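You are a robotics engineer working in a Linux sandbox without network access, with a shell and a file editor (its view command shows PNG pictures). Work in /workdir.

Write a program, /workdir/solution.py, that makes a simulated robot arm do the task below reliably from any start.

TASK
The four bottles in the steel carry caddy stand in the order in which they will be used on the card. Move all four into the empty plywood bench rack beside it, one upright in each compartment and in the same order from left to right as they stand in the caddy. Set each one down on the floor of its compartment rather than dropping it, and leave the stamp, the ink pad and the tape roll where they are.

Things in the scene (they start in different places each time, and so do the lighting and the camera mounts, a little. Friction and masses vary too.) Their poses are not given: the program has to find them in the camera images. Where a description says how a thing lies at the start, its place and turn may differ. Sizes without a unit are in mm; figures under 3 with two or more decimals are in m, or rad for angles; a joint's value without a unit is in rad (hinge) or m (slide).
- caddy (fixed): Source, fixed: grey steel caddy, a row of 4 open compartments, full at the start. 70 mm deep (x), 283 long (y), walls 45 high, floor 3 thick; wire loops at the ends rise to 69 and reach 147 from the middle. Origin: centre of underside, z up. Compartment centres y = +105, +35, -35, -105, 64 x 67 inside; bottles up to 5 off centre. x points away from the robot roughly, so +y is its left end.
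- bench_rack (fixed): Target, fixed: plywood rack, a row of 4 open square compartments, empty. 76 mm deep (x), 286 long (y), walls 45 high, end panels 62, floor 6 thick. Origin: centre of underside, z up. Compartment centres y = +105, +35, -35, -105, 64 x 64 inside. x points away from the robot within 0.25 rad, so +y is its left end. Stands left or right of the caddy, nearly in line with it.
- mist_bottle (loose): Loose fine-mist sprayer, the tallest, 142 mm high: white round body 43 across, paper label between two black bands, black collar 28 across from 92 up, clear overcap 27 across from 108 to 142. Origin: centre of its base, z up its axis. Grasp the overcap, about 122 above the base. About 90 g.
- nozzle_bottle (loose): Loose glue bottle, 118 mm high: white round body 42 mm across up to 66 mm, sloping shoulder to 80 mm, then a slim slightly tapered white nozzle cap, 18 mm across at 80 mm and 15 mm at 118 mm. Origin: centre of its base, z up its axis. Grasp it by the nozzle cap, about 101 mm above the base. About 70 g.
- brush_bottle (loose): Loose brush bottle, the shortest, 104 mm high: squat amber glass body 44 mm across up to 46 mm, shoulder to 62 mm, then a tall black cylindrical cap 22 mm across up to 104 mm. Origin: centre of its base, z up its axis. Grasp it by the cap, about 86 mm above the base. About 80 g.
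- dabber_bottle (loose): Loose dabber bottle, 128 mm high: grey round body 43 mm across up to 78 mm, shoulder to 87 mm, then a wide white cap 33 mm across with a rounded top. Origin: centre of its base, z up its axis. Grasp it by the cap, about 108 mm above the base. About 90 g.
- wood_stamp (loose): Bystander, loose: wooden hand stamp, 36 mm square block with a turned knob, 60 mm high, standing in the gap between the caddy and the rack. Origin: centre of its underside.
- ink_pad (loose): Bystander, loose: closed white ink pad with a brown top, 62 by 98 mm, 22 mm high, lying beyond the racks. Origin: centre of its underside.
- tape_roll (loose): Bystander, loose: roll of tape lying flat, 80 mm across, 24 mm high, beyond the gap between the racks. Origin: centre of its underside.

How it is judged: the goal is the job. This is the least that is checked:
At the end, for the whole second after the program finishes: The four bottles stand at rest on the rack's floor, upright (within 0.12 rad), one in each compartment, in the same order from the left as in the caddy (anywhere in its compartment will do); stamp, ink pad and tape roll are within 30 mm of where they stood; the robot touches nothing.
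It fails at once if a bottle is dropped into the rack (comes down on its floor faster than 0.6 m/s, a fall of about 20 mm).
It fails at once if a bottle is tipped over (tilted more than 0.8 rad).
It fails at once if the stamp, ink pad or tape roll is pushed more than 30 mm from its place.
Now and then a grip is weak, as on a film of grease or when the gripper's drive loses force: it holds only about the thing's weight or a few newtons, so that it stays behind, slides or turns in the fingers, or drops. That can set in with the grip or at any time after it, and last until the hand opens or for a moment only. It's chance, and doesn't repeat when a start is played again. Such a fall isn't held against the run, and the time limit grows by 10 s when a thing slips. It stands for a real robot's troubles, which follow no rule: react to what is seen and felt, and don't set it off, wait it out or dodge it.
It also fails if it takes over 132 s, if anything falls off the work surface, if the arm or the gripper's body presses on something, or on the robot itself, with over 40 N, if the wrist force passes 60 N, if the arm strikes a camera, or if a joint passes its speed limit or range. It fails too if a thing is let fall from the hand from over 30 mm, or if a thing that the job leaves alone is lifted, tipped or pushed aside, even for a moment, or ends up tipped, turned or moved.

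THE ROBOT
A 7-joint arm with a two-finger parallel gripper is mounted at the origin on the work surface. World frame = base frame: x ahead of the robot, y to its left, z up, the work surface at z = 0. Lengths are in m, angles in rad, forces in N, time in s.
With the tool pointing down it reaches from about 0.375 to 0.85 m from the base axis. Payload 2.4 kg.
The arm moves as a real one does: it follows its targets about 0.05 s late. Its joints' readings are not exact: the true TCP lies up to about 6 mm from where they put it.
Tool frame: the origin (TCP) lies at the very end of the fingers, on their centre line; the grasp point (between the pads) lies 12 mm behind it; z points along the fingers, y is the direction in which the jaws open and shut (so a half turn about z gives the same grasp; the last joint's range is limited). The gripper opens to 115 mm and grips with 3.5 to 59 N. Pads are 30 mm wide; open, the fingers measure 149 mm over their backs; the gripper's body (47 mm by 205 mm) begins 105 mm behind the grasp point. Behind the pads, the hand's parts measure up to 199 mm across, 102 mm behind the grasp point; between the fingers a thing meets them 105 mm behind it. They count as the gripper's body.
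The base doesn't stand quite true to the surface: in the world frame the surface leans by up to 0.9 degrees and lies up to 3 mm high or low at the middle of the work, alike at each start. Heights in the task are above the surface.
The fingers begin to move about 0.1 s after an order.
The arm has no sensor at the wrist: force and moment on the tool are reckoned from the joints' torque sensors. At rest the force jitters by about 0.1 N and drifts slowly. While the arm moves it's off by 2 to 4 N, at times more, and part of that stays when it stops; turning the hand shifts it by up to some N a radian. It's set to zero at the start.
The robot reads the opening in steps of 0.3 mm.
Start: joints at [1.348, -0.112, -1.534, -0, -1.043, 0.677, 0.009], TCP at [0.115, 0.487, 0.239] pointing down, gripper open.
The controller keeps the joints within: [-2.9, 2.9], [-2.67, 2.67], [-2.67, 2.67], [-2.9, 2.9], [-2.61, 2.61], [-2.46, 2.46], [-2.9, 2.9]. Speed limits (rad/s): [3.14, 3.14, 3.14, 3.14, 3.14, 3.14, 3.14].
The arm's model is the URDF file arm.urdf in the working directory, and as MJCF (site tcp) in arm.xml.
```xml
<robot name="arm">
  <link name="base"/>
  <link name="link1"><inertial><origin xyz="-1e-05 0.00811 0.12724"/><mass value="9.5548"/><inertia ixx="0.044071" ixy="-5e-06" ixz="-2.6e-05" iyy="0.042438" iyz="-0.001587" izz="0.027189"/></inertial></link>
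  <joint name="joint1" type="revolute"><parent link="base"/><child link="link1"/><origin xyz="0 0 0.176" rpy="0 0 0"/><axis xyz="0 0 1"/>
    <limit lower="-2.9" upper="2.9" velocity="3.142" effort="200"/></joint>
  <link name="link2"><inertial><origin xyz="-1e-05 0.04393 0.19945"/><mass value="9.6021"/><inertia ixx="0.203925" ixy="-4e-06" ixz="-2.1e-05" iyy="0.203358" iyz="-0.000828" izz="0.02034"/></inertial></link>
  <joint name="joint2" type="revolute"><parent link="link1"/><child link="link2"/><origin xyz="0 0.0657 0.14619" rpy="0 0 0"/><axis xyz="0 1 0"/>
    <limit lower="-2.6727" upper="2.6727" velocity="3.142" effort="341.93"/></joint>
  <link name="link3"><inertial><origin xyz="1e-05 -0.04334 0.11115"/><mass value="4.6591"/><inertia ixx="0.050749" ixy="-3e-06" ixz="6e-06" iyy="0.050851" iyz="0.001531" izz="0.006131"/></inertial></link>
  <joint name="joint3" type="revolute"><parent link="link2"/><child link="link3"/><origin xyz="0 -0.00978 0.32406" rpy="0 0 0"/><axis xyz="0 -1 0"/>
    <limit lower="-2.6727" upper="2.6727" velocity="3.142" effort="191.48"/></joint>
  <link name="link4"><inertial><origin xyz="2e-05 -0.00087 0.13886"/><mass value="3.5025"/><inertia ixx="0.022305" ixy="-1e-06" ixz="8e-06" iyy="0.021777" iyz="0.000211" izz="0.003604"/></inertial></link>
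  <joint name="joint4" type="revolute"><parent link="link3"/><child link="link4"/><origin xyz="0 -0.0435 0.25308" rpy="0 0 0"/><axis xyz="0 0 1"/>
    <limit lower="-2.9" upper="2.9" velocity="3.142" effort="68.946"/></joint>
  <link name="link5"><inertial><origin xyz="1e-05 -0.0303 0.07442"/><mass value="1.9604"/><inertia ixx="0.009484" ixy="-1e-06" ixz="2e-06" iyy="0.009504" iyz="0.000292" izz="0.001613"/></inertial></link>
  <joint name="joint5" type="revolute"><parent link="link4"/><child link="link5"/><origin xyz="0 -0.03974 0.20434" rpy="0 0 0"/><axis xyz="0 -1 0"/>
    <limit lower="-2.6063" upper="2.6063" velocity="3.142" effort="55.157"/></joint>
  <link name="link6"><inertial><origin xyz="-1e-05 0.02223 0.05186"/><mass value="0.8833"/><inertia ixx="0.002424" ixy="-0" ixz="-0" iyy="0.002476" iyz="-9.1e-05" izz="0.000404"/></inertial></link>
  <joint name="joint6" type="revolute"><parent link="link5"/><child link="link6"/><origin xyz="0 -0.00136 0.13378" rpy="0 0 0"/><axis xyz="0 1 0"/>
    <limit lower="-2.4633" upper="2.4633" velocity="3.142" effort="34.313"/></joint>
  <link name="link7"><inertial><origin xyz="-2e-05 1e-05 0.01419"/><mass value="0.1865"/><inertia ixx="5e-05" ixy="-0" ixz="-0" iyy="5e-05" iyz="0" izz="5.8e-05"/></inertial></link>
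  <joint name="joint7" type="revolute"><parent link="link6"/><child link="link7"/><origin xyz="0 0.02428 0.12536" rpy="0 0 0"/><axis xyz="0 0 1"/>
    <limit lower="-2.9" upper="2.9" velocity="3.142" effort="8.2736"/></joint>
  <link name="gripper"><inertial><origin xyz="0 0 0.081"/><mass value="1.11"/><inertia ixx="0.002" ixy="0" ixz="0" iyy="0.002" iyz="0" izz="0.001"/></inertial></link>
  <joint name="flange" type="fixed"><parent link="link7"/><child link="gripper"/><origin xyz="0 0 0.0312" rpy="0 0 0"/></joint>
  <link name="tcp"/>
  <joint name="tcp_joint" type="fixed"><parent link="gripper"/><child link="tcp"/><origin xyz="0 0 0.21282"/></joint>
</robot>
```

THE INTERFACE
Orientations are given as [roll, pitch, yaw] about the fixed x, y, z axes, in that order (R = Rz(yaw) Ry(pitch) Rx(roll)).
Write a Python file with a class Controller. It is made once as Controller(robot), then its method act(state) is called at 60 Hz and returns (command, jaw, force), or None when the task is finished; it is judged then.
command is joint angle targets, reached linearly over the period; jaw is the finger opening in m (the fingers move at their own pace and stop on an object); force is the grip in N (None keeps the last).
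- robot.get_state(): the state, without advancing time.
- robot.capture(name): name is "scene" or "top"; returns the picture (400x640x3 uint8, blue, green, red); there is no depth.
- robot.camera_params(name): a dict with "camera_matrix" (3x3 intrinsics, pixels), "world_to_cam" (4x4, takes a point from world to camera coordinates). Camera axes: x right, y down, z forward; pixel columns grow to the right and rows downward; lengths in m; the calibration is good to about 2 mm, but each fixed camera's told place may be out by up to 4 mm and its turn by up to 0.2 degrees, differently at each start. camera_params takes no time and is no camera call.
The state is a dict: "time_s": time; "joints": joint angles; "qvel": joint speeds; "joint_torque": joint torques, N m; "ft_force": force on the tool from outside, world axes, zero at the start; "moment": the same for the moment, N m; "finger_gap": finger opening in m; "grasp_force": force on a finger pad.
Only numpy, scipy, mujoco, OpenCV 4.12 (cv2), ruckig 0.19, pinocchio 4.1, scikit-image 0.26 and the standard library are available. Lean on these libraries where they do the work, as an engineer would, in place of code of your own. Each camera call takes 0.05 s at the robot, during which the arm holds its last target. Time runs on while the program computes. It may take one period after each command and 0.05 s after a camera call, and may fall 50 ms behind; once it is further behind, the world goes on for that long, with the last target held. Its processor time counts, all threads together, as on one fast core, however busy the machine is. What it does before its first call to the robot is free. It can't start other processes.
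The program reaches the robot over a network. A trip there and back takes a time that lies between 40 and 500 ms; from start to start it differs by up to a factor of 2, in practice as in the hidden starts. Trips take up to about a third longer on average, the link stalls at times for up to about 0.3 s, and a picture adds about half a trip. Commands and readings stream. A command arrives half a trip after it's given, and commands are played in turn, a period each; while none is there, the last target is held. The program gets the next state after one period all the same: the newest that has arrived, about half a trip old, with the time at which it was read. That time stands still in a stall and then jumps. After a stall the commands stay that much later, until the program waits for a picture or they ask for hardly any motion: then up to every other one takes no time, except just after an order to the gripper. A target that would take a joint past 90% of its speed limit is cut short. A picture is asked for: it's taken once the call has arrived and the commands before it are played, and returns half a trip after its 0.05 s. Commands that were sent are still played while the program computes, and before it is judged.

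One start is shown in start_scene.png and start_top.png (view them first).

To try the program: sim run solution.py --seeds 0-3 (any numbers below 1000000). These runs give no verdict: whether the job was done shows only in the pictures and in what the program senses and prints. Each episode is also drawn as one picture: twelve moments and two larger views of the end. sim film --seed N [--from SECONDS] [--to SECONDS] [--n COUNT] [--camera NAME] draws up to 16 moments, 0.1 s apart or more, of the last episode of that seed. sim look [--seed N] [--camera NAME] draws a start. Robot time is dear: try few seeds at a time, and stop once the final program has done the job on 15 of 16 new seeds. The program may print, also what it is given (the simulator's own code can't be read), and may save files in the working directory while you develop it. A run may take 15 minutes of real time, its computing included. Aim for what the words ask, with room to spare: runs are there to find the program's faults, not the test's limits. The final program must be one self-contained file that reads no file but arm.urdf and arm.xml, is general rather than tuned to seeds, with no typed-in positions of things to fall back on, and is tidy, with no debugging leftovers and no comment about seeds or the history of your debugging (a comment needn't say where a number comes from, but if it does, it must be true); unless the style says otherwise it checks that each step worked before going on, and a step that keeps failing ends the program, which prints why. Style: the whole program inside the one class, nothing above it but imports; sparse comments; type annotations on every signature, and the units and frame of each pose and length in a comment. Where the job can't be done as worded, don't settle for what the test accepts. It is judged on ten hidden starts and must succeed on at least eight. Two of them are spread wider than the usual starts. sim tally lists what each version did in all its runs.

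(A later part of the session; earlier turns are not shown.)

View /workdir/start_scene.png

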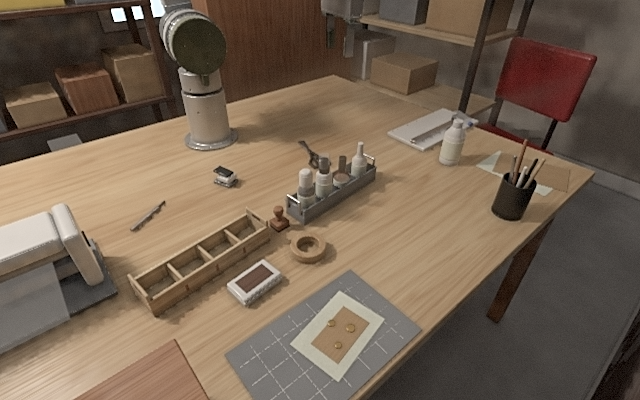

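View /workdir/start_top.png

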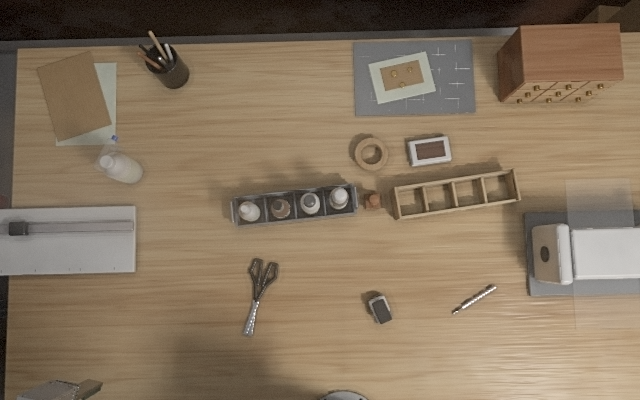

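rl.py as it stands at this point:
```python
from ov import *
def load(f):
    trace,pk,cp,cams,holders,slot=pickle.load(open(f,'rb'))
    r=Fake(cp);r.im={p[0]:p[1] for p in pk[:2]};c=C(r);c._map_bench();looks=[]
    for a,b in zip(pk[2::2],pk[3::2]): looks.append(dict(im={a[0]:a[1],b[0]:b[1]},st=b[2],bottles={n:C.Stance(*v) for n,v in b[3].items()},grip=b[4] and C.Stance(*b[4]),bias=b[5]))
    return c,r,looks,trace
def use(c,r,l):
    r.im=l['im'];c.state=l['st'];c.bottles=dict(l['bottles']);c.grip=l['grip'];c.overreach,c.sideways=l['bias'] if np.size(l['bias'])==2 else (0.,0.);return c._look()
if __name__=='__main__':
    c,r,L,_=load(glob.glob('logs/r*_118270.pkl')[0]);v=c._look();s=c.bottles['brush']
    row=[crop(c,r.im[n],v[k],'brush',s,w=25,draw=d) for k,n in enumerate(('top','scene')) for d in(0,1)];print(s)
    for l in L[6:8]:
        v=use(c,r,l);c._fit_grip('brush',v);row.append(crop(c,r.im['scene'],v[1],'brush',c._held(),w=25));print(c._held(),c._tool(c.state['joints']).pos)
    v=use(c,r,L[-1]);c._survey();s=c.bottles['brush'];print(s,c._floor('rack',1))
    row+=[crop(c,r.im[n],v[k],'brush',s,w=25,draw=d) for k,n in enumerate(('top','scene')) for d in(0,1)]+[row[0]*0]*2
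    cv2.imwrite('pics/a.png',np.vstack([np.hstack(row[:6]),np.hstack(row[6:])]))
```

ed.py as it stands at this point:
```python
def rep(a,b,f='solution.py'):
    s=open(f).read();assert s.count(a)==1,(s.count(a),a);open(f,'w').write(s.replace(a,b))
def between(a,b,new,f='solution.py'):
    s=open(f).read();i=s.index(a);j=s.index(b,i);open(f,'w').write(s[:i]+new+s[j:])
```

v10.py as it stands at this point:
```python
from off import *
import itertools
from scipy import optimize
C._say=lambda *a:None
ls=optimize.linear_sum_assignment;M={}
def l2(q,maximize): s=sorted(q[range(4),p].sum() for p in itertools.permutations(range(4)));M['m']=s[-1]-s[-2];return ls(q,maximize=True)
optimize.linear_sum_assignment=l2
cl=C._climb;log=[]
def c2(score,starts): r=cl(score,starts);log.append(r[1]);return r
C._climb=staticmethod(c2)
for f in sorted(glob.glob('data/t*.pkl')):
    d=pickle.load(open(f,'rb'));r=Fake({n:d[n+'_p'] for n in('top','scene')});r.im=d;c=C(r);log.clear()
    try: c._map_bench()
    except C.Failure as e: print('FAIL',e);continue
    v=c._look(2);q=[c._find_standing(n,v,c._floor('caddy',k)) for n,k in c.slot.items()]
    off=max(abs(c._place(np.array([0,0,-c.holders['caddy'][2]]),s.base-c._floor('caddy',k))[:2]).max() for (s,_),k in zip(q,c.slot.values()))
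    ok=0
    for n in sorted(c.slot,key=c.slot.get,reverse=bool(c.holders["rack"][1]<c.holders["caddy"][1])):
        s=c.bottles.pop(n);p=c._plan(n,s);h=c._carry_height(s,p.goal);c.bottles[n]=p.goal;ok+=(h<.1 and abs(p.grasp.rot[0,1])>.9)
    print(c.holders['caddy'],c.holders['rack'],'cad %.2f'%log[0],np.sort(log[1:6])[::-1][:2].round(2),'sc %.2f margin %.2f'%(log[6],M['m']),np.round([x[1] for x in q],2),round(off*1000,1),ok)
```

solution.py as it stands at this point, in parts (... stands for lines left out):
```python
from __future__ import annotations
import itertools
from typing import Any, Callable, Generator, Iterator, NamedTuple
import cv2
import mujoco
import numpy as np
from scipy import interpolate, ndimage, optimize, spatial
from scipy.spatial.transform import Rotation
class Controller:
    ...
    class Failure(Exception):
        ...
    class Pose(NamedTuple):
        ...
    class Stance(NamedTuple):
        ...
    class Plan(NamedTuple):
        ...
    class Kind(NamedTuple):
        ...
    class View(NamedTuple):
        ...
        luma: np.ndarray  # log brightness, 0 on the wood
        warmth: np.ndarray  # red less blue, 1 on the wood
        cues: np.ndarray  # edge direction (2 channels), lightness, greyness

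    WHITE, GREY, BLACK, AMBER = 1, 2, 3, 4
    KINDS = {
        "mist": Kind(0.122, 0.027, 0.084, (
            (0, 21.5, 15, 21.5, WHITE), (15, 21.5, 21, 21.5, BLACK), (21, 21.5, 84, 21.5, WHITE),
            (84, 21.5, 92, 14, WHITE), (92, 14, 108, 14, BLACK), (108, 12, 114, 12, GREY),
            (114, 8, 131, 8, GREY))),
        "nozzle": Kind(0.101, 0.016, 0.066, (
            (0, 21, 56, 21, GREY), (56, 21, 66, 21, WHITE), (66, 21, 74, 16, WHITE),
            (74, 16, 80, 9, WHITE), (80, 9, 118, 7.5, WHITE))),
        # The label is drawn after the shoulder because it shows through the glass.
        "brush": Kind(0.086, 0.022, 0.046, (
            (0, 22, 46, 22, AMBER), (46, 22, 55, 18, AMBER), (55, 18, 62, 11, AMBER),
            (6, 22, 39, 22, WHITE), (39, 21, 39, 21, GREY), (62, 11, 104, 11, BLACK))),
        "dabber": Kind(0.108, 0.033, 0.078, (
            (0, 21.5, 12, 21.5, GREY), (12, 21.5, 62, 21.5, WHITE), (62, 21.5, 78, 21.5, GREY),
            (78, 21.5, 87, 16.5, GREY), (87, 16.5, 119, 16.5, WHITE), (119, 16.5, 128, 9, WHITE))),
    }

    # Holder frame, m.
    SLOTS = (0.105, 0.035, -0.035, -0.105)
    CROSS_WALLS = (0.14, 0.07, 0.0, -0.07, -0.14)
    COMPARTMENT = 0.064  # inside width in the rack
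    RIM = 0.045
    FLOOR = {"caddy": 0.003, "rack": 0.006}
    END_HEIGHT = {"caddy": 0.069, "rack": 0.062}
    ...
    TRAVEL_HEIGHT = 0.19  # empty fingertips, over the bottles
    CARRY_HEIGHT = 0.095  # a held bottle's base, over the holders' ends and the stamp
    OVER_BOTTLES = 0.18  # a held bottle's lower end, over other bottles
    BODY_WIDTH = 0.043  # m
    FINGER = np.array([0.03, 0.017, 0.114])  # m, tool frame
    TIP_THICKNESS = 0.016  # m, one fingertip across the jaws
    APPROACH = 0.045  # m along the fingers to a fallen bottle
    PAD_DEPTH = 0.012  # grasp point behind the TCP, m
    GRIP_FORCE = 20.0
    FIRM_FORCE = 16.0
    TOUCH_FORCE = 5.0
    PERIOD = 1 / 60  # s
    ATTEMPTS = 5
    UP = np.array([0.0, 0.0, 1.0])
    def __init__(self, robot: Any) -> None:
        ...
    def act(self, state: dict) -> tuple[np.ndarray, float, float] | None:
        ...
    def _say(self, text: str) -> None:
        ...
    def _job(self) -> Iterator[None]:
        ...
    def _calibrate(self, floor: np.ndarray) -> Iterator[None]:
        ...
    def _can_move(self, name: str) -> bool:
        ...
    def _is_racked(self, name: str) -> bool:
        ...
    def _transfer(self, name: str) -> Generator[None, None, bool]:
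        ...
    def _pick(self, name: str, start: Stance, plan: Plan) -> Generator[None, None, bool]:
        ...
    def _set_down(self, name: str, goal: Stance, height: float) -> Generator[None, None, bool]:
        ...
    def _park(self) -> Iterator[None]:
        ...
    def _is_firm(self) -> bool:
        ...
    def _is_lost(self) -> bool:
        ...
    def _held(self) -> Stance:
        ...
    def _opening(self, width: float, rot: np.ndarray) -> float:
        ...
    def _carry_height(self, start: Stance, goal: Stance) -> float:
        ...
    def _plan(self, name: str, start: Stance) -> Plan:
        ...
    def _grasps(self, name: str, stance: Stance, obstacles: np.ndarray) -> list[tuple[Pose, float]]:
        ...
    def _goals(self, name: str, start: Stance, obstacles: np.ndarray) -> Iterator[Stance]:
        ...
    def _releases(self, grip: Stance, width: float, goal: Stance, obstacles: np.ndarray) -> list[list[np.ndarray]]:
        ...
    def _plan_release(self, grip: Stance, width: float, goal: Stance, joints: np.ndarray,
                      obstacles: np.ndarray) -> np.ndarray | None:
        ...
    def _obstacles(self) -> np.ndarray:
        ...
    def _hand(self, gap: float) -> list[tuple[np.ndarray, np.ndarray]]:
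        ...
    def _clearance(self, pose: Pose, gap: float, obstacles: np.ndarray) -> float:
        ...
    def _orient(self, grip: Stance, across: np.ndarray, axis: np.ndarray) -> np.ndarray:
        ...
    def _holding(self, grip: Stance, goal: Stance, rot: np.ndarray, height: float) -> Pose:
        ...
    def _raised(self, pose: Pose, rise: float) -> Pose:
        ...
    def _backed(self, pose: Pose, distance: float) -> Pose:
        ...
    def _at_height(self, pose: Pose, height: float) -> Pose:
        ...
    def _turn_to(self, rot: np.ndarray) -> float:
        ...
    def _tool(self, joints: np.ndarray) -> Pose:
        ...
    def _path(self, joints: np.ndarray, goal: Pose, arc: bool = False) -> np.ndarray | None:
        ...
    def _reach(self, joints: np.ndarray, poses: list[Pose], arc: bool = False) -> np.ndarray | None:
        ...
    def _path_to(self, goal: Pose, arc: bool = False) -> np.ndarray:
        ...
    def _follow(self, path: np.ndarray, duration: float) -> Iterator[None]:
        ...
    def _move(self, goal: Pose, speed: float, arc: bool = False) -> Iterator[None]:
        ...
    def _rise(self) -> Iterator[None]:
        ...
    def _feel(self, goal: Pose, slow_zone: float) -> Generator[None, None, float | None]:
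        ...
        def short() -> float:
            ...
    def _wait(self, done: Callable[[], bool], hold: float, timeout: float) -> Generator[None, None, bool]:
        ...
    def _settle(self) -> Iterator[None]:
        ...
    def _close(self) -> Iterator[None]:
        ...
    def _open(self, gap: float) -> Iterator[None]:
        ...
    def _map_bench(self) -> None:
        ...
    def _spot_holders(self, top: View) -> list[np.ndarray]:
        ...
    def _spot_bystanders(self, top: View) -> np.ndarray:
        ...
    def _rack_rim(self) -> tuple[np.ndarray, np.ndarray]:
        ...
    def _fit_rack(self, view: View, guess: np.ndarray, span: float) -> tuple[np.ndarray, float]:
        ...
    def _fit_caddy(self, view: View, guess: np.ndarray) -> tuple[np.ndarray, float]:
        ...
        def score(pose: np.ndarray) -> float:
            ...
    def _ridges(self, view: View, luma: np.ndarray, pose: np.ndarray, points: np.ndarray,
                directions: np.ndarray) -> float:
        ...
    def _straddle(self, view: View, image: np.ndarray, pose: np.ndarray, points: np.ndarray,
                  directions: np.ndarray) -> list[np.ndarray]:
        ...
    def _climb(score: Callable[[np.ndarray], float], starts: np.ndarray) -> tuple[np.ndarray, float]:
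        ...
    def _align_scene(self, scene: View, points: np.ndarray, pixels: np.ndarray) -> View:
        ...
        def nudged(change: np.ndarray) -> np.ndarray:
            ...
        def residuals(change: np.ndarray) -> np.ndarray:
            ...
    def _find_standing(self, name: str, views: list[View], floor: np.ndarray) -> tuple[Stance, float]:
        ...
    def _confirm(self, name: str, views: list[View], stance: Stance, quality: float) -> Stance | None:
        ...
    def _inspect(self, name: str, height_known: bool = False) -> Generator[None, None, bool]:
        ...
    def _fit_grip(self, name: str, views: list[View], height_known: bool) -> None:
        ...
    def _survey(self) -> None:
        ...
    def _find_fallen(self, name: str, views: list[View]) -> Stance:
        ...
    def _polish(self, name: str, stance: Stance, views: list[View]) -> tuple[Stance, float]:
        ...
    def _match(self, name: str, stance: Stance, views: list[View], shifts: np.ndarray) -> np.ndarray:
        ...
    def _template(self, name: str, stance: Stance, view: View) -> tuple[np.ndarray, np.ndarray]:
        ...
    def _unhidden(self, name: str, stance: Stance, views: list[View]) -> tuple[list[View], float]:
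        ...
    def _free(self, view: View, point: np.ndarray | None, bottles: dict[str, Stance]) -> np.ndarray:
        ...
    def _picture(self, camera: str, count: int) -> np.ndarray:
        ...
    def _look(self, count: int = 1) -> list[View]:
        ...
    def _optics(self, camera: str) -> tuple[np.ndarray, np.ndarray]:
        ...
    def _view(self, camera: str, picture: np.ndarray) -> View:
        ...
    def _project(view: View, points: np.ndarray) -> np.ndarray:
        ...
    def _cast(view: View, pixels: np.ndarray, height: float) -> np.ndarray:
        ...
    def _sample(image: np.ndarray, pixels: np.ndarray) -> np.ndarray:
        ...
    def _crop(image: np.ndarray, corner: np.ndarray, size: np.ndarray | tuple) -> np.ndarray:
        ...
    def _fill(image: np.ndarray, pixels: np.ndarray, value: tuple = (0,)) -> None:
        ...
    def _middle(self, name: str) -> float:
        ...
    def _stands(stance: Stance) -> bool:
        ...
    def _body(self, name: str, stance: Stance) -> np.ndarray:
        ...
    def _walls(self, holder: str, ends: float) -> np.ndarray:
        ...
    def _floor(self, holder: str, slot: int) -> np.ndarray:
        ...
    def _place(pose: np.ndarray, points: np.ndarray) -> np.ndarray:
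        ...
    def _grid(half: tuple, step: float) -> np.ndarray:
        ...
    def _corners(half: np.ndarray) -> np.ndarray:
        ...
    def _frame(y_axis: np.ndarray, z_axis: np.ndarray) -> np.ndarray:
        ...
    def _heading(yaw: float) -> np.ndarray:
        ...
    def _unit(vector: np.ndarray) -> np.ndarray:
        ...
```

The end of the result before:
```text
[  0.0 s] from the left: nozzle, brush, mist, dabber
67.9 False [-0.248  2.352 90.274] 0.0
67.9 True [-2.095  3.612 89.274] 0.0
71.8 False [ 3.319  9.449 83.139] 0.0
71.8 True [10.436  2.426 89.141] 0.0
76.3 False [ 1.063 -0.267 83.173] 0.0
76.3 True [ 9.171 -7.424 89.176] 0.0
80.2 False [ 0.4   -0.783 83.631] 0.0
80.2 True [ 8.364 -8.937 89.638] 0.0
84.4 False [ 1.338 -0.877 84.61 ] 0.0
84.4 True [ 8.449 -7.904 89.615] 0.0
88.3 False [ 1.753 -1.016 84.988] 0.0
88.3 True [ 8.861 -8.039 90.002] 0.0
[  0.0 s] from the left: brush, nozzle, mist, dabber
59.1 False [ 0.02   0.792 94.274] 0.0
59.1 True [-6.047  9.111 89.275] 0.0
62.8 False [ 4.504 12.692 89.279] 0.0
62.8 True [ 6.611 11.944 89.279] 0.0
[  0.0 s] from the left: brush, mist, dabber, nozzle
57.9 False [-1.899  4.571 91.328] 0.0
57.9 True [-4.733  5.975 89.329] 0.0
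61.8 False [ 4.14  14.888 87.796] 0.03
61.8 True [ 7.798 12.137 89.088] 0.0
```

```bash
cd /workdir; export OMP_NUM_THREADS=1 OPENBLAS_NUM_THREADS=1; cat > v15.py <<'E'
from rl import *
C._say=lambda *a:None;S={n:[] for n in C.KINDS}
for f in sorted(glob.glob('logs/r*.pkl')):
    if f<'logs/r2237': continue
    c,r,L,tr=load(f);v=use(c,r,L[-1]);c.grip=None
    fin={n:c._find_standing(n,v[:1],c._floor('rack',k))[0] for n,k in c.slot.items()}
    for i,l in enumerate(L[:-1]):
        if l['grip'] is None or L[i+1]['grip'] is not None or abs(L[i+1]['st']['joints']-c.home).max()<.05: continue
        n=[n for n in c.KINDS if n not in l['bottles']][0];v=use(c,r,l);h=c._tool(l['st']['joints'])
        if h.rot[2,2]>-.999 or np.linalg.norm((h.pos-fin[n].base)[:2])>.03: continue
        seg=[c._tool(st['joints']).pos for st,q,j,hd in tr if hd and j==0 and l['st']['time_s']<st['time_s']<L[i+1]['st']['time_s']]
        s=C.Stance(fin[n].base+h.pos-seg[-1],c.UP);vv,sh=c._unhidden(n,s,v[1:]);S[n].append((c,s,vv,sh))
zs=np.outer(np.arange(-8,8.1,.5)/1000,[0,0,1])
def curve(n): return np.array([c._match(n,s,vv,zs)/sh for c,s,vv,sh in S[n]])
for n in S:
    cu=curve(n);print(n,zs[cu.argmax(1),2]*1000,cu.max(1).mean())
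    k=C.KINDS[n];P=np.array(k.profile,float)
    for z in sorted(set(P[:,0])|set(P[:,2])):
        if z==0 or z>95: continue
        out=[]
        for d in range(-6,7,2):
            Q=P.copy();Q[:,[0,2]]+=d*(P[:,[0,2]]==z);C.KINDS[n]=k._replace(profile=tuple(map(tuple,Q)));out.append(curve(n)[:,14:19].max(1).mean())
        C.KINDS[n]=k;print('   ',z,np.round(out,3),2*np.argmax(out)-6)
E
python v15.py
```

```text
mist [ 3.5  4.5  3.5 -0.5  5.  -0.5] 0.8017149688537667
    15.0 [0.642 0.66  0.701 0.732 0.724 0.678 0.646] 0
    21.0 [0.645 0.649 0.69  0.732 0.762 0.787 0.791] 6
    84.0 [0.731 0.731 0.732 0.732 0.73  0.725 0.719] 0
    92.0 [0.667 0.689 0.708 0.732 0.745 0.743 0.732] 2
nozzle [ 0.   0.   2.  -2.   1.   1.  -8.  -2.5] 0.6797272827405514
    56.0 [0.618 0.643 0.654 0.64  0.618 0.59  0.561] -2
    66.0 [0.642 0.642 0.64  0.64  0.637 0.633 0.623] -6
    74.0 [0.64  0.642 0.643 0.64  0.634 0.627 0.62 ] -2
    80.0 [0.641 0.641 0.64  0.64  0.639 0.638 0.635] -6
brush [-0.5  1.5 -0.5 -0.5  4.5  4.5  3.5 -2. ] 0.7138958891600764
    6.0 [0.687 0.697 0.698 0.698 0.699 0.712 0.728] 6
    39.0 [0.551 0.604 0.658 0.698 0.709 0.683 0.644] 2
    46.0 [0.688 0.69  0.694 0.698 0.699 0.695 0.685] 2
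    55.0 [0.694 0.699 0.7   0.698 0.689 0.68  0.672] -2
    62.0 [0.692 0.697 0.698 0.698 0.698 0.699 0.698] 4
dabber [4.5 4.  5.5 2.  2. ] 0.8128871246465122
    12.0 [0.679 0.669 0.686 0.721 0.751 0.749 0.725] 2
    62.0 [0.621 0.65  0.685 0.721 0.753 0.771 0.753] 4
    78.0 [0.728 0.727 0.724 0.721 0.717 0.713 0.706] -6
    87.0 [0.688 0.698 0.71  0.721 0.729 0.732 0.731] 4
```

```bash
cd /workdir; export OMP_NUM_THREADS=1 OPENBLAS_NUM_THREADS=1; python - <<'E'
from ed import *
rep("(0, 21.5, 15, 21.5, WHITE), (15, 21.5, 21, 21.5, BLACK), (21, 21.5, 84","(0, 21.5, 17, 21.5, WHITE), (17, 21.5, 26, 21.5, BLACK), (26, 21.5, 84")
rep("(0, 21, 56, 21, GREY), (56,","(0, 21, 55, 21, GREY), (55,")
rep("(6, 22, 39, 22, WHITE), (39, 21, 39, 21, GREY)","(10, 22, 40, 22, WHITE), (40, 21, 40, 21, GREY)")
rep("(0, 21.5, 12, 21.5, GREY), (12, 21.5, 62, 21.5, WHITE), (62,","(0, 21.5, 15, 21.5, GREY), (15, 21.5, 66, 21.5, WHITE), (66,")
E
python v15.py | grep -v "^  "; python v10.py | awk '{print $(NF-1), $NF}' | sort -n | tail -2; awk 'length>118{print FILENAME": "FNR": "length}' solution.py; wc -l solution.py; sed -n 1,520p solution.py
```

```text
mist [ 2.5  1.5  1.5 -0.5  3.  -0.5] 0.8205530463438523
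nozzle [ 0.5  0.   2.  -2.   1.   1.  -8.  -2.5] 0.6744886505749701
brush [-0.5  1.5 -0.5 -0.5  2.5  2.5  2.5 -1. ] 0.7144905426470969
dabber [ 2.5  1.   2.  -0.5 -0.5] 0.8418829567510147
6.0 4
6.6 4
solution.py: 417: 119
1082 solution.py
from __future__ import annotations

import itertools
from typing import Any, Callable, Generator, Iterator, NamedTuple

import cv2
import mujoco
import numpy as np
from scipy import interpolate, ndimage, optimize, spatial
from scipy.spatial.transform import Rotation


class Controller:
    """Moves four bottles from the caddy into the rack, keeping their order.

    Lengths are in m, angles in rad and forces in N unless noted. Frames:
      arm:    the base frame, as the joint readings give it.
      table:  the base frame as the top camera sees it, the surface at z = 0;
              it differs from the arm frame by self.overreach and self.sideways.
      holder: origin at the centre of the caddy's or rack's underside, y along the row.
      tool:   origin at the fingertips, z along the fingers, y across the jaws.
    A holder's pose is (x, y, yaw) in the table frame.
    """

    class Failure(Exception):
        """The job cannot go on."""

    class Pose(NamedTuple):
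        pos: np.ndarray  # TCP, m, table frame
        rot: np.ndarray  # tool to table

    class Stance(NamedTuple):
        base: np.ndarray  # centre of a bottle's base, m; table frame, or tool frame for a grip
        axis: np.ndarray  # unit vector from base to cap, same frame

    class Plan(NamedTuple):
        grasp: Controller.Pose
        width: float  # of the bottle between the pads, m
        goal: Controller.Stance  # where it is to be set down, table frame

    class Kind(NamedTuple):
        grasp: float  # grasp point on the cap, m above the base
        cap: float  # width there, m
        shoulder: float  # top of the straight body, m above the base
        profile: tuple  # bands of (z0, radius0, z1, radius1, shade), mm from the base centre

    class View(NamedTuple):
        matrix: np.ndarray  # 3x4, table frame (m) to pixels
        eye: np.ndarray  # camera centre, m, table frame
        luma: np.ndarray  # log brightness, 0 on the wood
        warmth: np.ndarray  # red less blue, 1 on the wood
        cues: np.ndarray  # edge direction (2 channels), lightness, greyness

    WHITE, GREY, BLACK, AMBER = 1, 2, 3, 4
    KINDS = {
        "mist": Kind(0.122, 0.027, 0.084, (
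            (0, 21.5, 17, 21.5, WHITE), (17, 21.5, 26, 21.5, BLACK), (26, 21.5, 84, 21.5, WHITE),
            (84, 21.5, 92, 14, WHITE), (92, 14, 108, 14, BLACK), (108, 12, 114, 12, GREY),
            (114, 8, 131, 8, GREY))),
        "nozzle": Kind(0.101, 0.016, 0.066, (
            (0, 21, 55, 21, GREY), (55, 21, 66, 21, WHITE), (66, 21, 74, 16, WHITE),
            (74, 16, 80, 9, WHITE), (80, 9, 118, 7.5, WHITE))),
        # The label is drawn after the shoulder because it shows through the glass.
        "brush": Kind(0.086, 0.022, 0.046, (
            (0, 22, 46, 22, AMBER), (46, 22, 55, 18, AMBER), (55, 18, 62, 11, AMBER),
            (10, 22, 40, 22, WHITE), (40, 21, 40, 21, GREY), (62, 11, 104, 11, BLACK))),
        "dabber": Kind(0.108, 0.033, 0.078, (
            (0, 21.5, 15, 21.5, GREY), (15, 21.5, 66, 21.5, WHITE), (66, 21.5, 78, 21.5, GREY),
            (78, 21.5, 87, 16.5, GREY), (87, 16.5, 119, 16.5, WHITE), (119, 16.5, 128, 9, WHITE))),
    }

    # Holder frame, m.
    SLOTS = (0.105, 0.035, -0.035, -0.105)
    CROSS_WALLS = (0.14, 0.07, 0.0, -0.07, -0.14)
    COMPARTMENT = 0.064  # inside width in the rack
    RIM = 0.045
    FLOOR = {"caddy": 0.003, "rack": 0.006}
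    END_HEIGHT = {"caddy": 0.069, "rack": 0.062}

    # Heights in the table frame, m.
    TRAVEL_HEIGHT = 0.19  # empty fingertips, over the bottles
    CARRY_HEIGHT = 0.095  # a held bottle's base, over the holders' ends and the stamp
    OVER_BOTTLES = 0.18  # a held bottle's lower end, over other bottles

    BODY_WIDTH = 0.043  # m
    FINGER = np.array([0.03, 0.017, 0.114])  # m, tool frame
    TIP_THICKNESS = 0.016  # m, one fingertip across the jaws
    APPROACH = 0.045  # m along the fingers to a fallen bottle
    PAD_DEPTH = 0.012  # grasp point behind the TCP, m
    GRIP_FORCE = 20.0
    FIRM_FORCE = 16.0
    TOUCH_FORCE = 5.0
    PERIOD = 1 / 60  # s
    ATTEMPTS = 5
    UP = np.array([0.0, 0.0, 1.0])

    def __init__(self, robot: Any) -> None:
        cv2.setNumThreads(1)
        self.robot = robot
        self.model = mujoco.MjModel.from_xml_path("arm.xml")
        self.data = mujoco.MjData(self.model)
        self.state = robot.get_state()
        self.home = np.array(self.state["joints"])
        self.command = self.home.copy()
        self.jaw = 0.07  # finger opening, m
        self.overreach = 0.0  # m away from the base axis, table frame less arm frame
        self.sideways = 0.0  # m along y, likewise
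        self.cameras = {name: dict(robot.camera_params(name)) for name in ("top", "scene")}
        self.bystanders = np.empty((0, 3))  # points on their tops, m, table frame
        self.first_top: Controller.View | None = None
        self.first_bottles: dict[str, Controller.Stance] = {}  # table frame
        self.first_quality: dict[str, float] = {}
        self.holders: dict[str, np.ndarray] = {}
        self.slot: dict[str, int] = {}  # each bottle's place in the row, from the left
        self.bottles: dict[str, Controller.Stance] = {}  # those not in the hand, table frame
        self.grip: Controller.Stance | None = None  # the held bottle, tool frame
        self.width = 0.0  # of the held bottle between the pads, m
        self.last_hold = self.home  # joint angles when a bottle was last in the fingers
        self.steps = self._job()

    def act(self, state: dict) -> tuple[np.ndarray, float, float] | None:
        self.state = state
        if self.grip is not None and not self._is_lost():
            self.last_hold = state["joints"]
        try:
            next(self.steps)
        except StopIteration:
            return None
        except self.Failure as failure:
            self._say(f"stopped: {failure}")
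            return None
        return self.command, self.jaw, self.GRIP_FORCE

    def _say(self, text: str) -> None:
        print(f"[{self.state['time_s']:5.1f} s] {text}")

    # The job

    def _job(self) -> Iterator[None]:
        self._map_bench()
        # The far end of the rack is filled first, so that no bottle is carried over another.
        order = sorted(self.slot, key=self.slot.get,
                       reverse=bool(self.holders["rack"][1] < self.holders["caddy"][1]))
        yield from self._calibrate(self._floor("rack", self.slot[order[-1]]))
        tries = dict.fromkeys(order, 0)
        while not all(map(self._is_racked, order)):
            while name := next((n for n in order if self._can_move(n)), None):
                tries[name] += 1
                if tries[name] > self.ATTEMPTS:
                    raise self.Failure(f"the {name} bottle failed {self.ATTEMPTS} times")
                if not (yield from self._transfer(name)):
                    break
            else:
                if not all(map(self._is_racked, order)):
                    raise self.Failure("the remaining bottles block each other's compartments")
            yield from self._park()
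            self._survey()
        self._say("done: all four bottles stand in the rack in order")

    def _calibrate(self, floor: np.ndarray) -> Iterator[None]:
        """Ties the arm to the cameras by feeling two walls of the compartment round `floor` (m, table frame).

        Jaws that close well off a bottle's centre would wedge it askew.
        """
        yaw = self.holders["rack"][2]
        across, along = self._heading(yaw), self._heading(yaw + np.pi / 2)
        rot = min((self._frame(side * across, -self.UP) for side in (1, -1)), key=self._turn_to)
        centre = self.Pose(np.r_[floor[:2], self.RIM - 0.015], rot)
        self.jaw = 0.0
        yield from self._move(self._at_height(centre, self.TRAVEL_HEIGHT + 0.02), speed=0.6, arc=True)
        for shift in (0.0, -0.012, 0.012):
            inside = centre._replace(pos=centre.pos + shift * across)
            yield from self._move(self._at_height(inside, self.END_HEIGHT["rack"] + 0.008), speed=0.25)
            if (yield from self._feel(inside, slow_zone=0.0)) is None:
                break
            yield from self._move(self._at_height(inside, self.END_HEIGHT["rack"] + 0.008), speed=0.1)
        else:
            raise self.Failure("the fingers do not go into the rack where it was seen")

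        error, overrun = np.zeros(3), 0.02  # m
        for direction, finger in ((across, self.TIP_THICKNESS), (along, self.FINGER[0] / 2)):
            travel = self.COMPARTMENT / 2 - finger + overrun + (centre.pos - inside.pos) @ direction
            short = yield from self._feel(inside._replace(pos=inside.pos + travel * direction), slow_zone=np.inf)
            if short is None:
                raise self.Failure("the rack's wall was not felt where it was seen")
            error += (short - overrun) * direction
            inside = inside._replace(pos=inside.pos + (centre.pos - error - inside.pos) @ direction * direction)
            yield from self._move(inside, speed=0.06)
        yield from self._rise()
        outward = self._unit(floor * [1, 1, 0])
        self.overreach = error[0] / outward[0]
        self.sideways = error[1] - self.overreach * outward[1]
        self._say(f"the arm is off the cameras by {(1000 * error[:2]).round(1)} mm")

    def _can_move(self, name: str) -> bool:
        target = self._floor("rack", self.slot[name])
        return not self._is_racked(name) and all(
            np.linalg.norm((s.base + 0.03 * s.axis - target)[:2]) > 0.04
            for other, s in self.bottles.items() if other != name)

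    def _is_racked(self, name: str) -> bool:
        stance = self.bottles[name]
        return self._stands(stance) and np.linalg.norm(stance.base - self._floor("rack", self.slot[name])) < 0.02

    def _transfer(self, name: str) -> Generator[None, None, bool]:
        """Moves one bottle; False if the bench has to be looked over before going on."""
        start = self.bottles.pop(name)
        plan = self._plan(name, start)
        if not (yield from self._pick(name, start, plan)):
            return False

        height = self._carry_height(start, plan.goal)
        lift = height - start.base[2] - min(0.0, 2 * self._middle(name) * start.axis[2])
        yield from self._move(self._raised(plan.grasp, lift), speed=0.15)
        taken = self.grip
        if not (yield from self._inspect(name)):
            return False
        if np.linalg.norm((self.grip.base - taken.base)[[0, 2]]) < 0.009 and self._is_firm():
            self.grip = taken
        elif self._stands(start):
            self._say(f"{name}: weak grip, putting it back to grip afresh")
            return (yield from self._set_down(name, start, height))

        rot = self._plan_release(self.grip, plan.width, plan.goal, self.command, self._obstacles())
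        if rot is None:
            raise self.Failure(f"no way to set the {name} bottle down as it is held")
        yield from self._move(self._holding(self.grip, plan.goal, rot, height), speed=0.45)
        return (yield from self._inspect(name)) and (yield from self._set_down(name, plan.goal, height))

    def _pick(self, name: str, start: Stance, plan: Plan) -> Generator[None, None, bool]:
        grasp, standing = plan.grasp, self._stands(start)
        self.jaw = opening = self._opening(plan.width, grasp.rot)
        near = self._backed(grasp, 0.012 if standing else self.APPROACH)
        yield from self._move(self._at_height(near, self.TRAVEL_HEIGHT), speed=0.6, arc=True)
        yield from self._move(near, speed=0.2)
        short = yield from self._feel(grasp, slow_zone=0.0 if standing else 0.012)
        if short is not None:
            if short > 0.01:
                self._say(f"{name}: the fingers met something on the way down")
                return False
            yield from self._move(self._backed(grasp, short + 0.002), speed=0.05)

        for _ in range(2):
            yield from self._close()
            gap = self.state["finger_gap"]
            if abs(gap - plan.width) < 0.005 and self._is_firm():
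                pos, rot = self._tool(self.state["joints"])
                # The jaws centre the bottle between them and square it to the pads.
                base, axis = (rot.T @ v * [1, 0, 1] for v in (start.base - pos, start.axis))
                self.grip, self.width = self.Stance(base, self._unit(axis)), plan.width
                return True
            self._say(f"{name}: poor grip, {1000 * gap:.0f} mm and {self.state['grasp_force']:.0f} N")
            yield from self._open(opening)
        return False

    def _set_down(self, name: str, goal: Stance, height: float) -> Generator[None, None, bool]:
        """Lowers the held bottle from `height` (m, table frame) to `goal`; True if then seen standing."""
        floor = goal.base[2]
        overrun = 0.012  # m past the expected floor, as a weak grip yields and no touch is felt
        for _ in range(self.ATTEMPTS):
            rot = self._orient(self.grip, self._tool(self.command).rot[:, 1], goal.axis)
            yield from self._move(self._holding(self.grip, goal, rot, self._held().base[2]), speed=0.1)
            yield from self._move(self._holding(self.grip, goal, rot, self.RIM + 0.012), speed=0.15)
            short = yield from self._feel(self._holding(self.grip, goal, rot, floor - overrun),
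                                          slow_zone=overrun + 0.007)
            if self._is_lost():
                self._say(f"{name}: slipped out on the way down")
                return False
            # Halfway down the compartment or lower, only the floor can have stopped it.
            if short is None or short - overrun < 0.02:
                break
            self._say(f"{name}: touched {1000 * (short - overrun):.0f} mm early, looking again")
            # It is on the rim, or has slid and is on the floor: either way its height is now known.
            level = self._held().base[2]
            error = min(self.RIM - level, floor - level, key=abs)
            self.grip = self.Stance(self.grip.base + error * rot[2], self.grip.axis)
            yield from self._move(self._holding(self.grip, goal, rot, height), speed=0.15)
            if not (yield from self._inspect(name, height_known=True)):
                return False
        else:
            raise self.Failure(f"the {name} bottle keeps catching on the way down")
        yield from self._open(self._opening(self.width, rot))
        self.grip = None
        yield from self._rise()
        if not self._stands(goal):
            return False

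        views = self._look()
        stance = self._confirm(name, views, *self._find_standing(name, views, goal.base))
        if stance is None or not self._stands(stance):
            self._say(f"{name}: not seen standing where it was set down")
            return False
        self.bottles[name] = stance
        self._say(f"{name}: set down {1000 * np.linalg.norm(stance.base - goal.base):.0f} mm from its mark")
        return True

    def _park(self) -> Iterator[None]:
        """Returns to the starting posture, where the arm hides nothing."""
        self.grip = None
        self.jaw = max(self.jaw, self.state["finger_gap"])
        yield from self._rise()
        here, height = self._tool(self.command), self._tool(self.home).pos[2]
        down = self._frame(self._unit(here.rot[:, 1] * [1, 1, 0]), -self.UP)
        yield from self._move(self._at_height(here._replace(rot=down), height), speed=0.3)
        yield from self._follow(np.linspace(self.command, self.home, 4), 1.0)
        yield from self._settle()

    def _is_firm(self) -> bool:
        return self.state["grasp_force"] > self.FIRM_FORCE

    def _is_lost(self) -> bool:
        return self.grip is not None and self.state["finger_gap"] < self.width - 0.006

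    def _held(self) -> Stance:
        pos, rot = self._tool(self.state["joints"])
        return self.Stance(pos + rot @ self.grip.base, rot @ self.grip.axis)

    def _opening(self, width: float, rot: np.ndarray) -> float:
        """Finger opening (m) round a part `width` (m) wide: generous only over an upright cap."""
        return width + (0.036 if width < self.BODY_WIDTH and rot[2, 2] < -0.99 else 0.014)

    def _carry_height(self, start: Stance, goal: Stance) -> float:
        """Height (m, table frame) of the base for a carry."""
        way = np.linspace(start.base[:2], goal.base[:2], 30)
        others = self.bottles.values()
        clear = (all(map(self._stands, (start, goal, *others)))
                 and all(np.linalg.norm(way - s.base[:2], axis=1).min() > 0.047 for s in others))
        return self.CARRY_HEIGHT if clear else self.OVER_BOTTLES

    # Choosing tool poses

    def _plan(self, name: str, start: Stance) -> Plan:
        """A grasp, and the best place that it lets the bottle be taken to."""
        obstacles = self._obstacles()
        grasps = self._grasps(name, start, obstacles)
        for goal in self._goals(name, start, obstacles):
            for pose, width in grasps:
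                grip = self.Stance(pose.rot.T @ (start.base - pose.pos), pose.rot.T @ start.axis)
                if not self._releases(grip, width, goal, obstacles):
                    continue
                near = self._backed(pose, self.APPROACH)
                joints = self._reach(self.command, [self._at_height(near, self.TRAVEL_HEIGHT), near, pose,
                                                    self._raised(pose, self.OVER_BOTTLES)], arc=True)
                if joints is not None and self._plan_release(grip, width, goal, joints, obstacles) is not None:
                    return self.Plan(pose, width, goal)
        raise self.Failure(f"no room to grip the {name} bottle where it is")

    def _grasps(self, name: str, stance: Stance, obstacles: np.ndarray) -> list[tuple[Pose, float]]:
        """Tool poses with room for the hand, best first, each with the width (m) gripped."""
        kind, tilt = self.KINDS[name], np.arccos(stance.axis[2])
        if self._stands(stance):
            options = [(kind.grasp, self._heading(self.holders["caddy"][2] + turn), 0.0, 0.0, 0.001 * turn)
                       for turn in np.arange(4) * np.pi / 4]
        else:
            # The tool leans `slant` off the bottle's axis, sharing the tilt between pick and place.
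            across = self._unit(np.cross(stance.axis, self.UP))
            options = [(along, across, slant, lift, 0.003 * max(slant, tilt - slant) + 0.3 * lift)
                       for along in np.r_[kind.grasp + np.array([0, 0.01, -0.01]), kind.shoulder - 0.01:0.01:-0.011]
                       for slant in np.arange(0, 2.4, 0.26) if -0.15 < tilt - slant < 0.9
                       for lift in (0.0, 0.006)]
            if tilt < 0.8:
                options += [(kind.grasp, Rotation.from_rotvec(spin * stance.axis).apply(across), 0.0, 0.0, 0.003)
                            for spin in np.arange(1, 12) * np.pi / 12]
        ranked = []
        for along, across, slant, lift, cost in options:
            width = kind.cap if along > kind.shoulder else self.BODY_WIDTH
            ahead = -Rotation.from_rotvec(across * slant).apply(stance.axis)
            pos = stance.base + along * stance.axis + self.PAD_DEPTH * ahead + lift * self.UP
            poses = [self.Pose(pos, self._frame(side * across, ahead)) for side in (1, -1)]
            room = self._clearance(poses[0], self._opening(width, poses[0].rot), obstacles)
            if room > 0 and (along > kind.shoulder or slant > 0.5):
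                ranked += [(cost - min(room, 0.006) + 1e-4 * self._turn_to(p.rot), p, width) for p in poses]
        return [(pose, width) for _, pose, width in sorted(ranked, key=lambda option: option[0])[:24]]

    def _goals(self, name: str, start: Stance, obstacles: np.ndarray) -> Iterator[Stance]:
        """The bottle's compartment; failing that, for a fallen one, free table to regrip it on."""
        yield self.Stance(self._floor("rack", self.slot[name]), self.UP)
        if self._stands(start):
            return
        spots = self._grid((0.14, 0.34, 0), 0.02) + [0.56, 0, 0]
        spots = spots[np.linalg.norm(spots, axis=1) < 0.72]
        room = spatial.KDTree(obstacles[:, :2]).query(spots[:, :2])[0]
        spot = spots[room.argmax()]
        if room.max() > 0.06:
            yield self.Stance(spot, self.UP)
            for side in (1, -1):
                axis = side * self._unit(np.cross(spot, self.UP))
                yield self.Stance(spot - 0.06 * axis + self.BODY_WIDTH / 2 * self.UP, axis)

    def _releases(self, grip: Stance, width: float, goal: Stance, obstacles: np.ndarray) -> list[list[np.ndarray]]:
        """Tool orientations with room for the hand at `goal`, in groups; jaws across the row come first."""
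        yaw = self.holders["rack"][2]
        lines = ([self._heading(yaw), self._heading(yaw + np.pi / 2)] if self._stands(goal)
                 else [np.cross(goal.axis, self.UP)])
        groups = [[rot for rot in (self._orient(grip, side * line, goal.axis) for side in (1, -1))
                   if rot[2, 2] < -0.45 and 0.002 < self._clearance(
                       self._holding(grip, goal, rot, goal.base[2]), self._opening(width, rot), obstacles)]
                  for line in lines]
        return [group for group in groups if group]

    def _plan_release(self, grip: Stance, width: float, goal: Stance, joints: np.ndarray,
                      obstacles: np.ndarray) -> np.ndarray | None:
        """Tool orientation, reachable from `joints`, that sets a bottle held as `grip` at `goal`."""
        now = self._tool(joints).rot
        for group in self._releases(grip, width, goal, obstacles):
            for rot in sorted(group, key=lambda rot: -np.trace(rot @ now.T)):
                poses = [self._holding(grip, goal, rot, z) for z in (self.OVER_BOTTLES, goal.base[2] - 0.012)]
                if self._reach(joints, poses) is not None:
                    return rot
        return None

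    def _obstacles(self) -> np.ndarray:
        """Points (m, table frame) on the tops and sides of what the hand must keep clear of."""
        parts = [self._body(name, stance).reshape(-1, 3) for name, stance in self.bottles.items()]
        for holder in self.holders:
            for wall in self._walls(holder, ends=self.END_HEIGHT[holder]):
                parts += [np.linspace(wall[2], wall[3], 40), np.linspace(wall[1] + wall[2], wall[0] + wall[3], 40) / 2]
        return np.vstack(parts + [self.bystanders])

    def _hand(self, gap: float) -> list[tuple[np.ndarray, np.ndarray]]:
        """Fingers, body and wrist as boxes: (centre, half sizes) in m, tool frame."""
        half = self.FINGER / 2
        return [(np.array([0, gap / 2 + half[1], -half[2]]), half),
                (np.array([0, -gap / 2 - half[1], -half[2]]), half),
                (np.array([0, 0, -0.164]), np.array([0.024, 0.103, 0.05])),
                (np.array([0, 0, -0.3]), np.array([0.06, 0.06, 0.09]))]

    def _clearance(self, pose: Pose, gap: float, obstacles: np.ndarray) -> float:
        """Least room (m) round the hand at `pose` with opening `gap` (m), and on its way there and back."""
        distance = np.linalg.norm(obstacles - pose.pos, axis=1)
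        near = obstacles[distance < np.where(obstacles[:, 2] > 0.03, 0.35, 0.15)]
        way = [self._raised(p, rise).pos for p in (pose, self._backed(pose, self.APPROACH)) for rise in (0, 0.025)]
        local = np.vstack([(near - pos) @ pose.rot for pos in way])
        room = min((abs(local - centre) - half).max(axis=1).min(initial=1.0) for centre, half in self._hand(gap))
        lowest = min(pose.pos[2] + pose.rot[2] @ centre - abs(pose.rot[2]) @ half
                     for centre, half in self._hand(gap))
        return min(room, lowest)

    def _orient(self, grip: Stance, across: np.ndarray, axis: np.ndarray) -> np.ndarray:
        """Tool orientation that holds the bottle along `axis`, jaws along `across` (table frame)."""
        return self._frame(across, axis) @ self._frame(np.array([0.0, 1.0, 0.0]), grip.axis).T

    def _holding(self, grip: Stance, goal: Stance, rot: np.ndarray, height: float) -> Pose:
        """Tool pose with the bottle's base over that of `goal`, at `height` (m, table frame)."""
        return self.Pose(np.r_[goal.base[:2], height] - rot @ grip.base, rot)

    def _raised(self, pose: Pose, rise: float) -> Pose:
        return self.Pose(pose.pos + rise * self.UP, pose.rot)

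    def _backed(self, pose: Pose, distance: float) -> Pose:
        """The pose drawn back by `distance` (m) along the fingers."""
        return self.Pose(pose.pos - distance * pose.rot[:, 2], pose.rot)

    def _at_height(self, pose: Pose, height: float) -> Pose:
        return self._raised(pose, height - pose.pos[2])

    def _turn_to(self, rot: np.ndarray) -> float:
        return Rotation.from_matrix(rot @ self._tool(self.command).rot.T).magnitude()

    # Motion

    def _tool(self, joints: np.ndarray) -> Pose:
        self.data.qpos[:] = joints
        mujoco.mj_kinematics(self.model, self.data)
        pos, rot = self.data.site_xpos[0], self.data.site_xmat[0].reshape(3, 3)
        return self.Pose(pos + self.overreach * self._unit(pos * [1, 1, 0]) + [0, self.sideways, 0], rot.copy())

    def _path(self, joints: np.ndarray, goal: Pose, arc: bool = False) -> np.ndarray | None:
        """Joint waypoints along a straight line, or an arc round the base; None if out of reach."""
        start = self._tool(joints)
        turn = Rotation.from_matrix(goal.rot @ start.rot.T).as_rotvec()
        count = 4 + int(max(np.linalg.norm(goal.pos - start.pos) / 0.02, np.linalg.norm(turn) / 0.08))
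        points = np.linspace(start.pos, goal.pos, count)
        if arc:
            ends = np.log([complex(*start.pos[:2]), complex(*goal.pos[:2])])
            swept = np.exp(np.linspace(*ends, count))
            points[:, 0], points[:, 1] = swept.real, swept.imag
        rots = Rotation.from_rotvec(np.outer(np.linspace(0, 1, count), turn)).as_matrix() @ start.rot
        pull = min(0.08, 4 * np.linalg.norm(points[1] - points[0]) + np.linalg.norm(turn) / count)
        path, jacobian = [joints], np.zeros((6, 7))
        for point, rot in zip(points[1:], rots[1:]):
            q = path[-1].copy()
            for iteration in range(4):
                now = self._tool(q)
                mujoco.mj_comPos(self.model, self.data)
                mujoco.mj_jacSite(self.model, self.data, jacobian[:3], jacobian[3:], 0)
                error = np.r_[point - now.pos, cv2.Rodrigues(rot @ now.rot.T)[0].ravel()]
                inverse = jacobian.T @ np.linalg.inv(jacobian @ jacobian.T + 1e-5 * np.eye(6))
                # The spare degree of freedom drifts toward the starting posture.
                drift = pull * (self.home - q) * [0, 1, 1, 1, 1, 1, 0] * (iteration == 0)
                q += inverse @ (error - jacobian @ drift) + drift
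            wrist_radius = np.linalg.norm(self.data.body("link6").xpos[:2])
            if (np.linalg.norm(error) > 1e-3 or wrist_radius < 0.3 or abs(q - path[-1]).max() > 0.35
                    or (abs(q) > self.model.jnt_range[:, 1] - 0.1).any()):
                return None
            path.append(q)
        return np.array(path)

    def _reach(self, joints: np.ndarray, poses: list[Pose], arc: bool = False) -> np.ndarray | None:
        """Joint angles after passing through `poses`; None if one is out of reach."""
        for pose in poses:
            path = self._path(joints, pose, arc)
            if path is None:
                return None
            joints = path[-1]
        return joints

    def _path_to(self, goal: Pose, arc: bool = False) -> np.ndarray:
        path = self._path(self.command, goal, arc)
        if path is None:
            raise self.Failure(f"the arm cannot reach {goal.pos.round(3)}")
        return path

    def _follow(self, path: np.ndarray, duration: float) -> Iterator[None]:
        """Minimum-jerk run along joint waypoints in `duration` (s), or longer if the joints need it."""
        steepest = abs(np.diff(path, axis=0)).max() * (len(path) - 1)
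        duration = max(duration, 1.875 * steepest / 1.6)
        t = np.linspace(0, 1, int(duration / self.PERIOD) + 2)[1:]
        spline = interpolate.CubicSpline(np.linspace(0, 1, len(path)), path)
        for self.command in spline(t ** 3 * (10 - 15 * t + 6 * t * t)):
```

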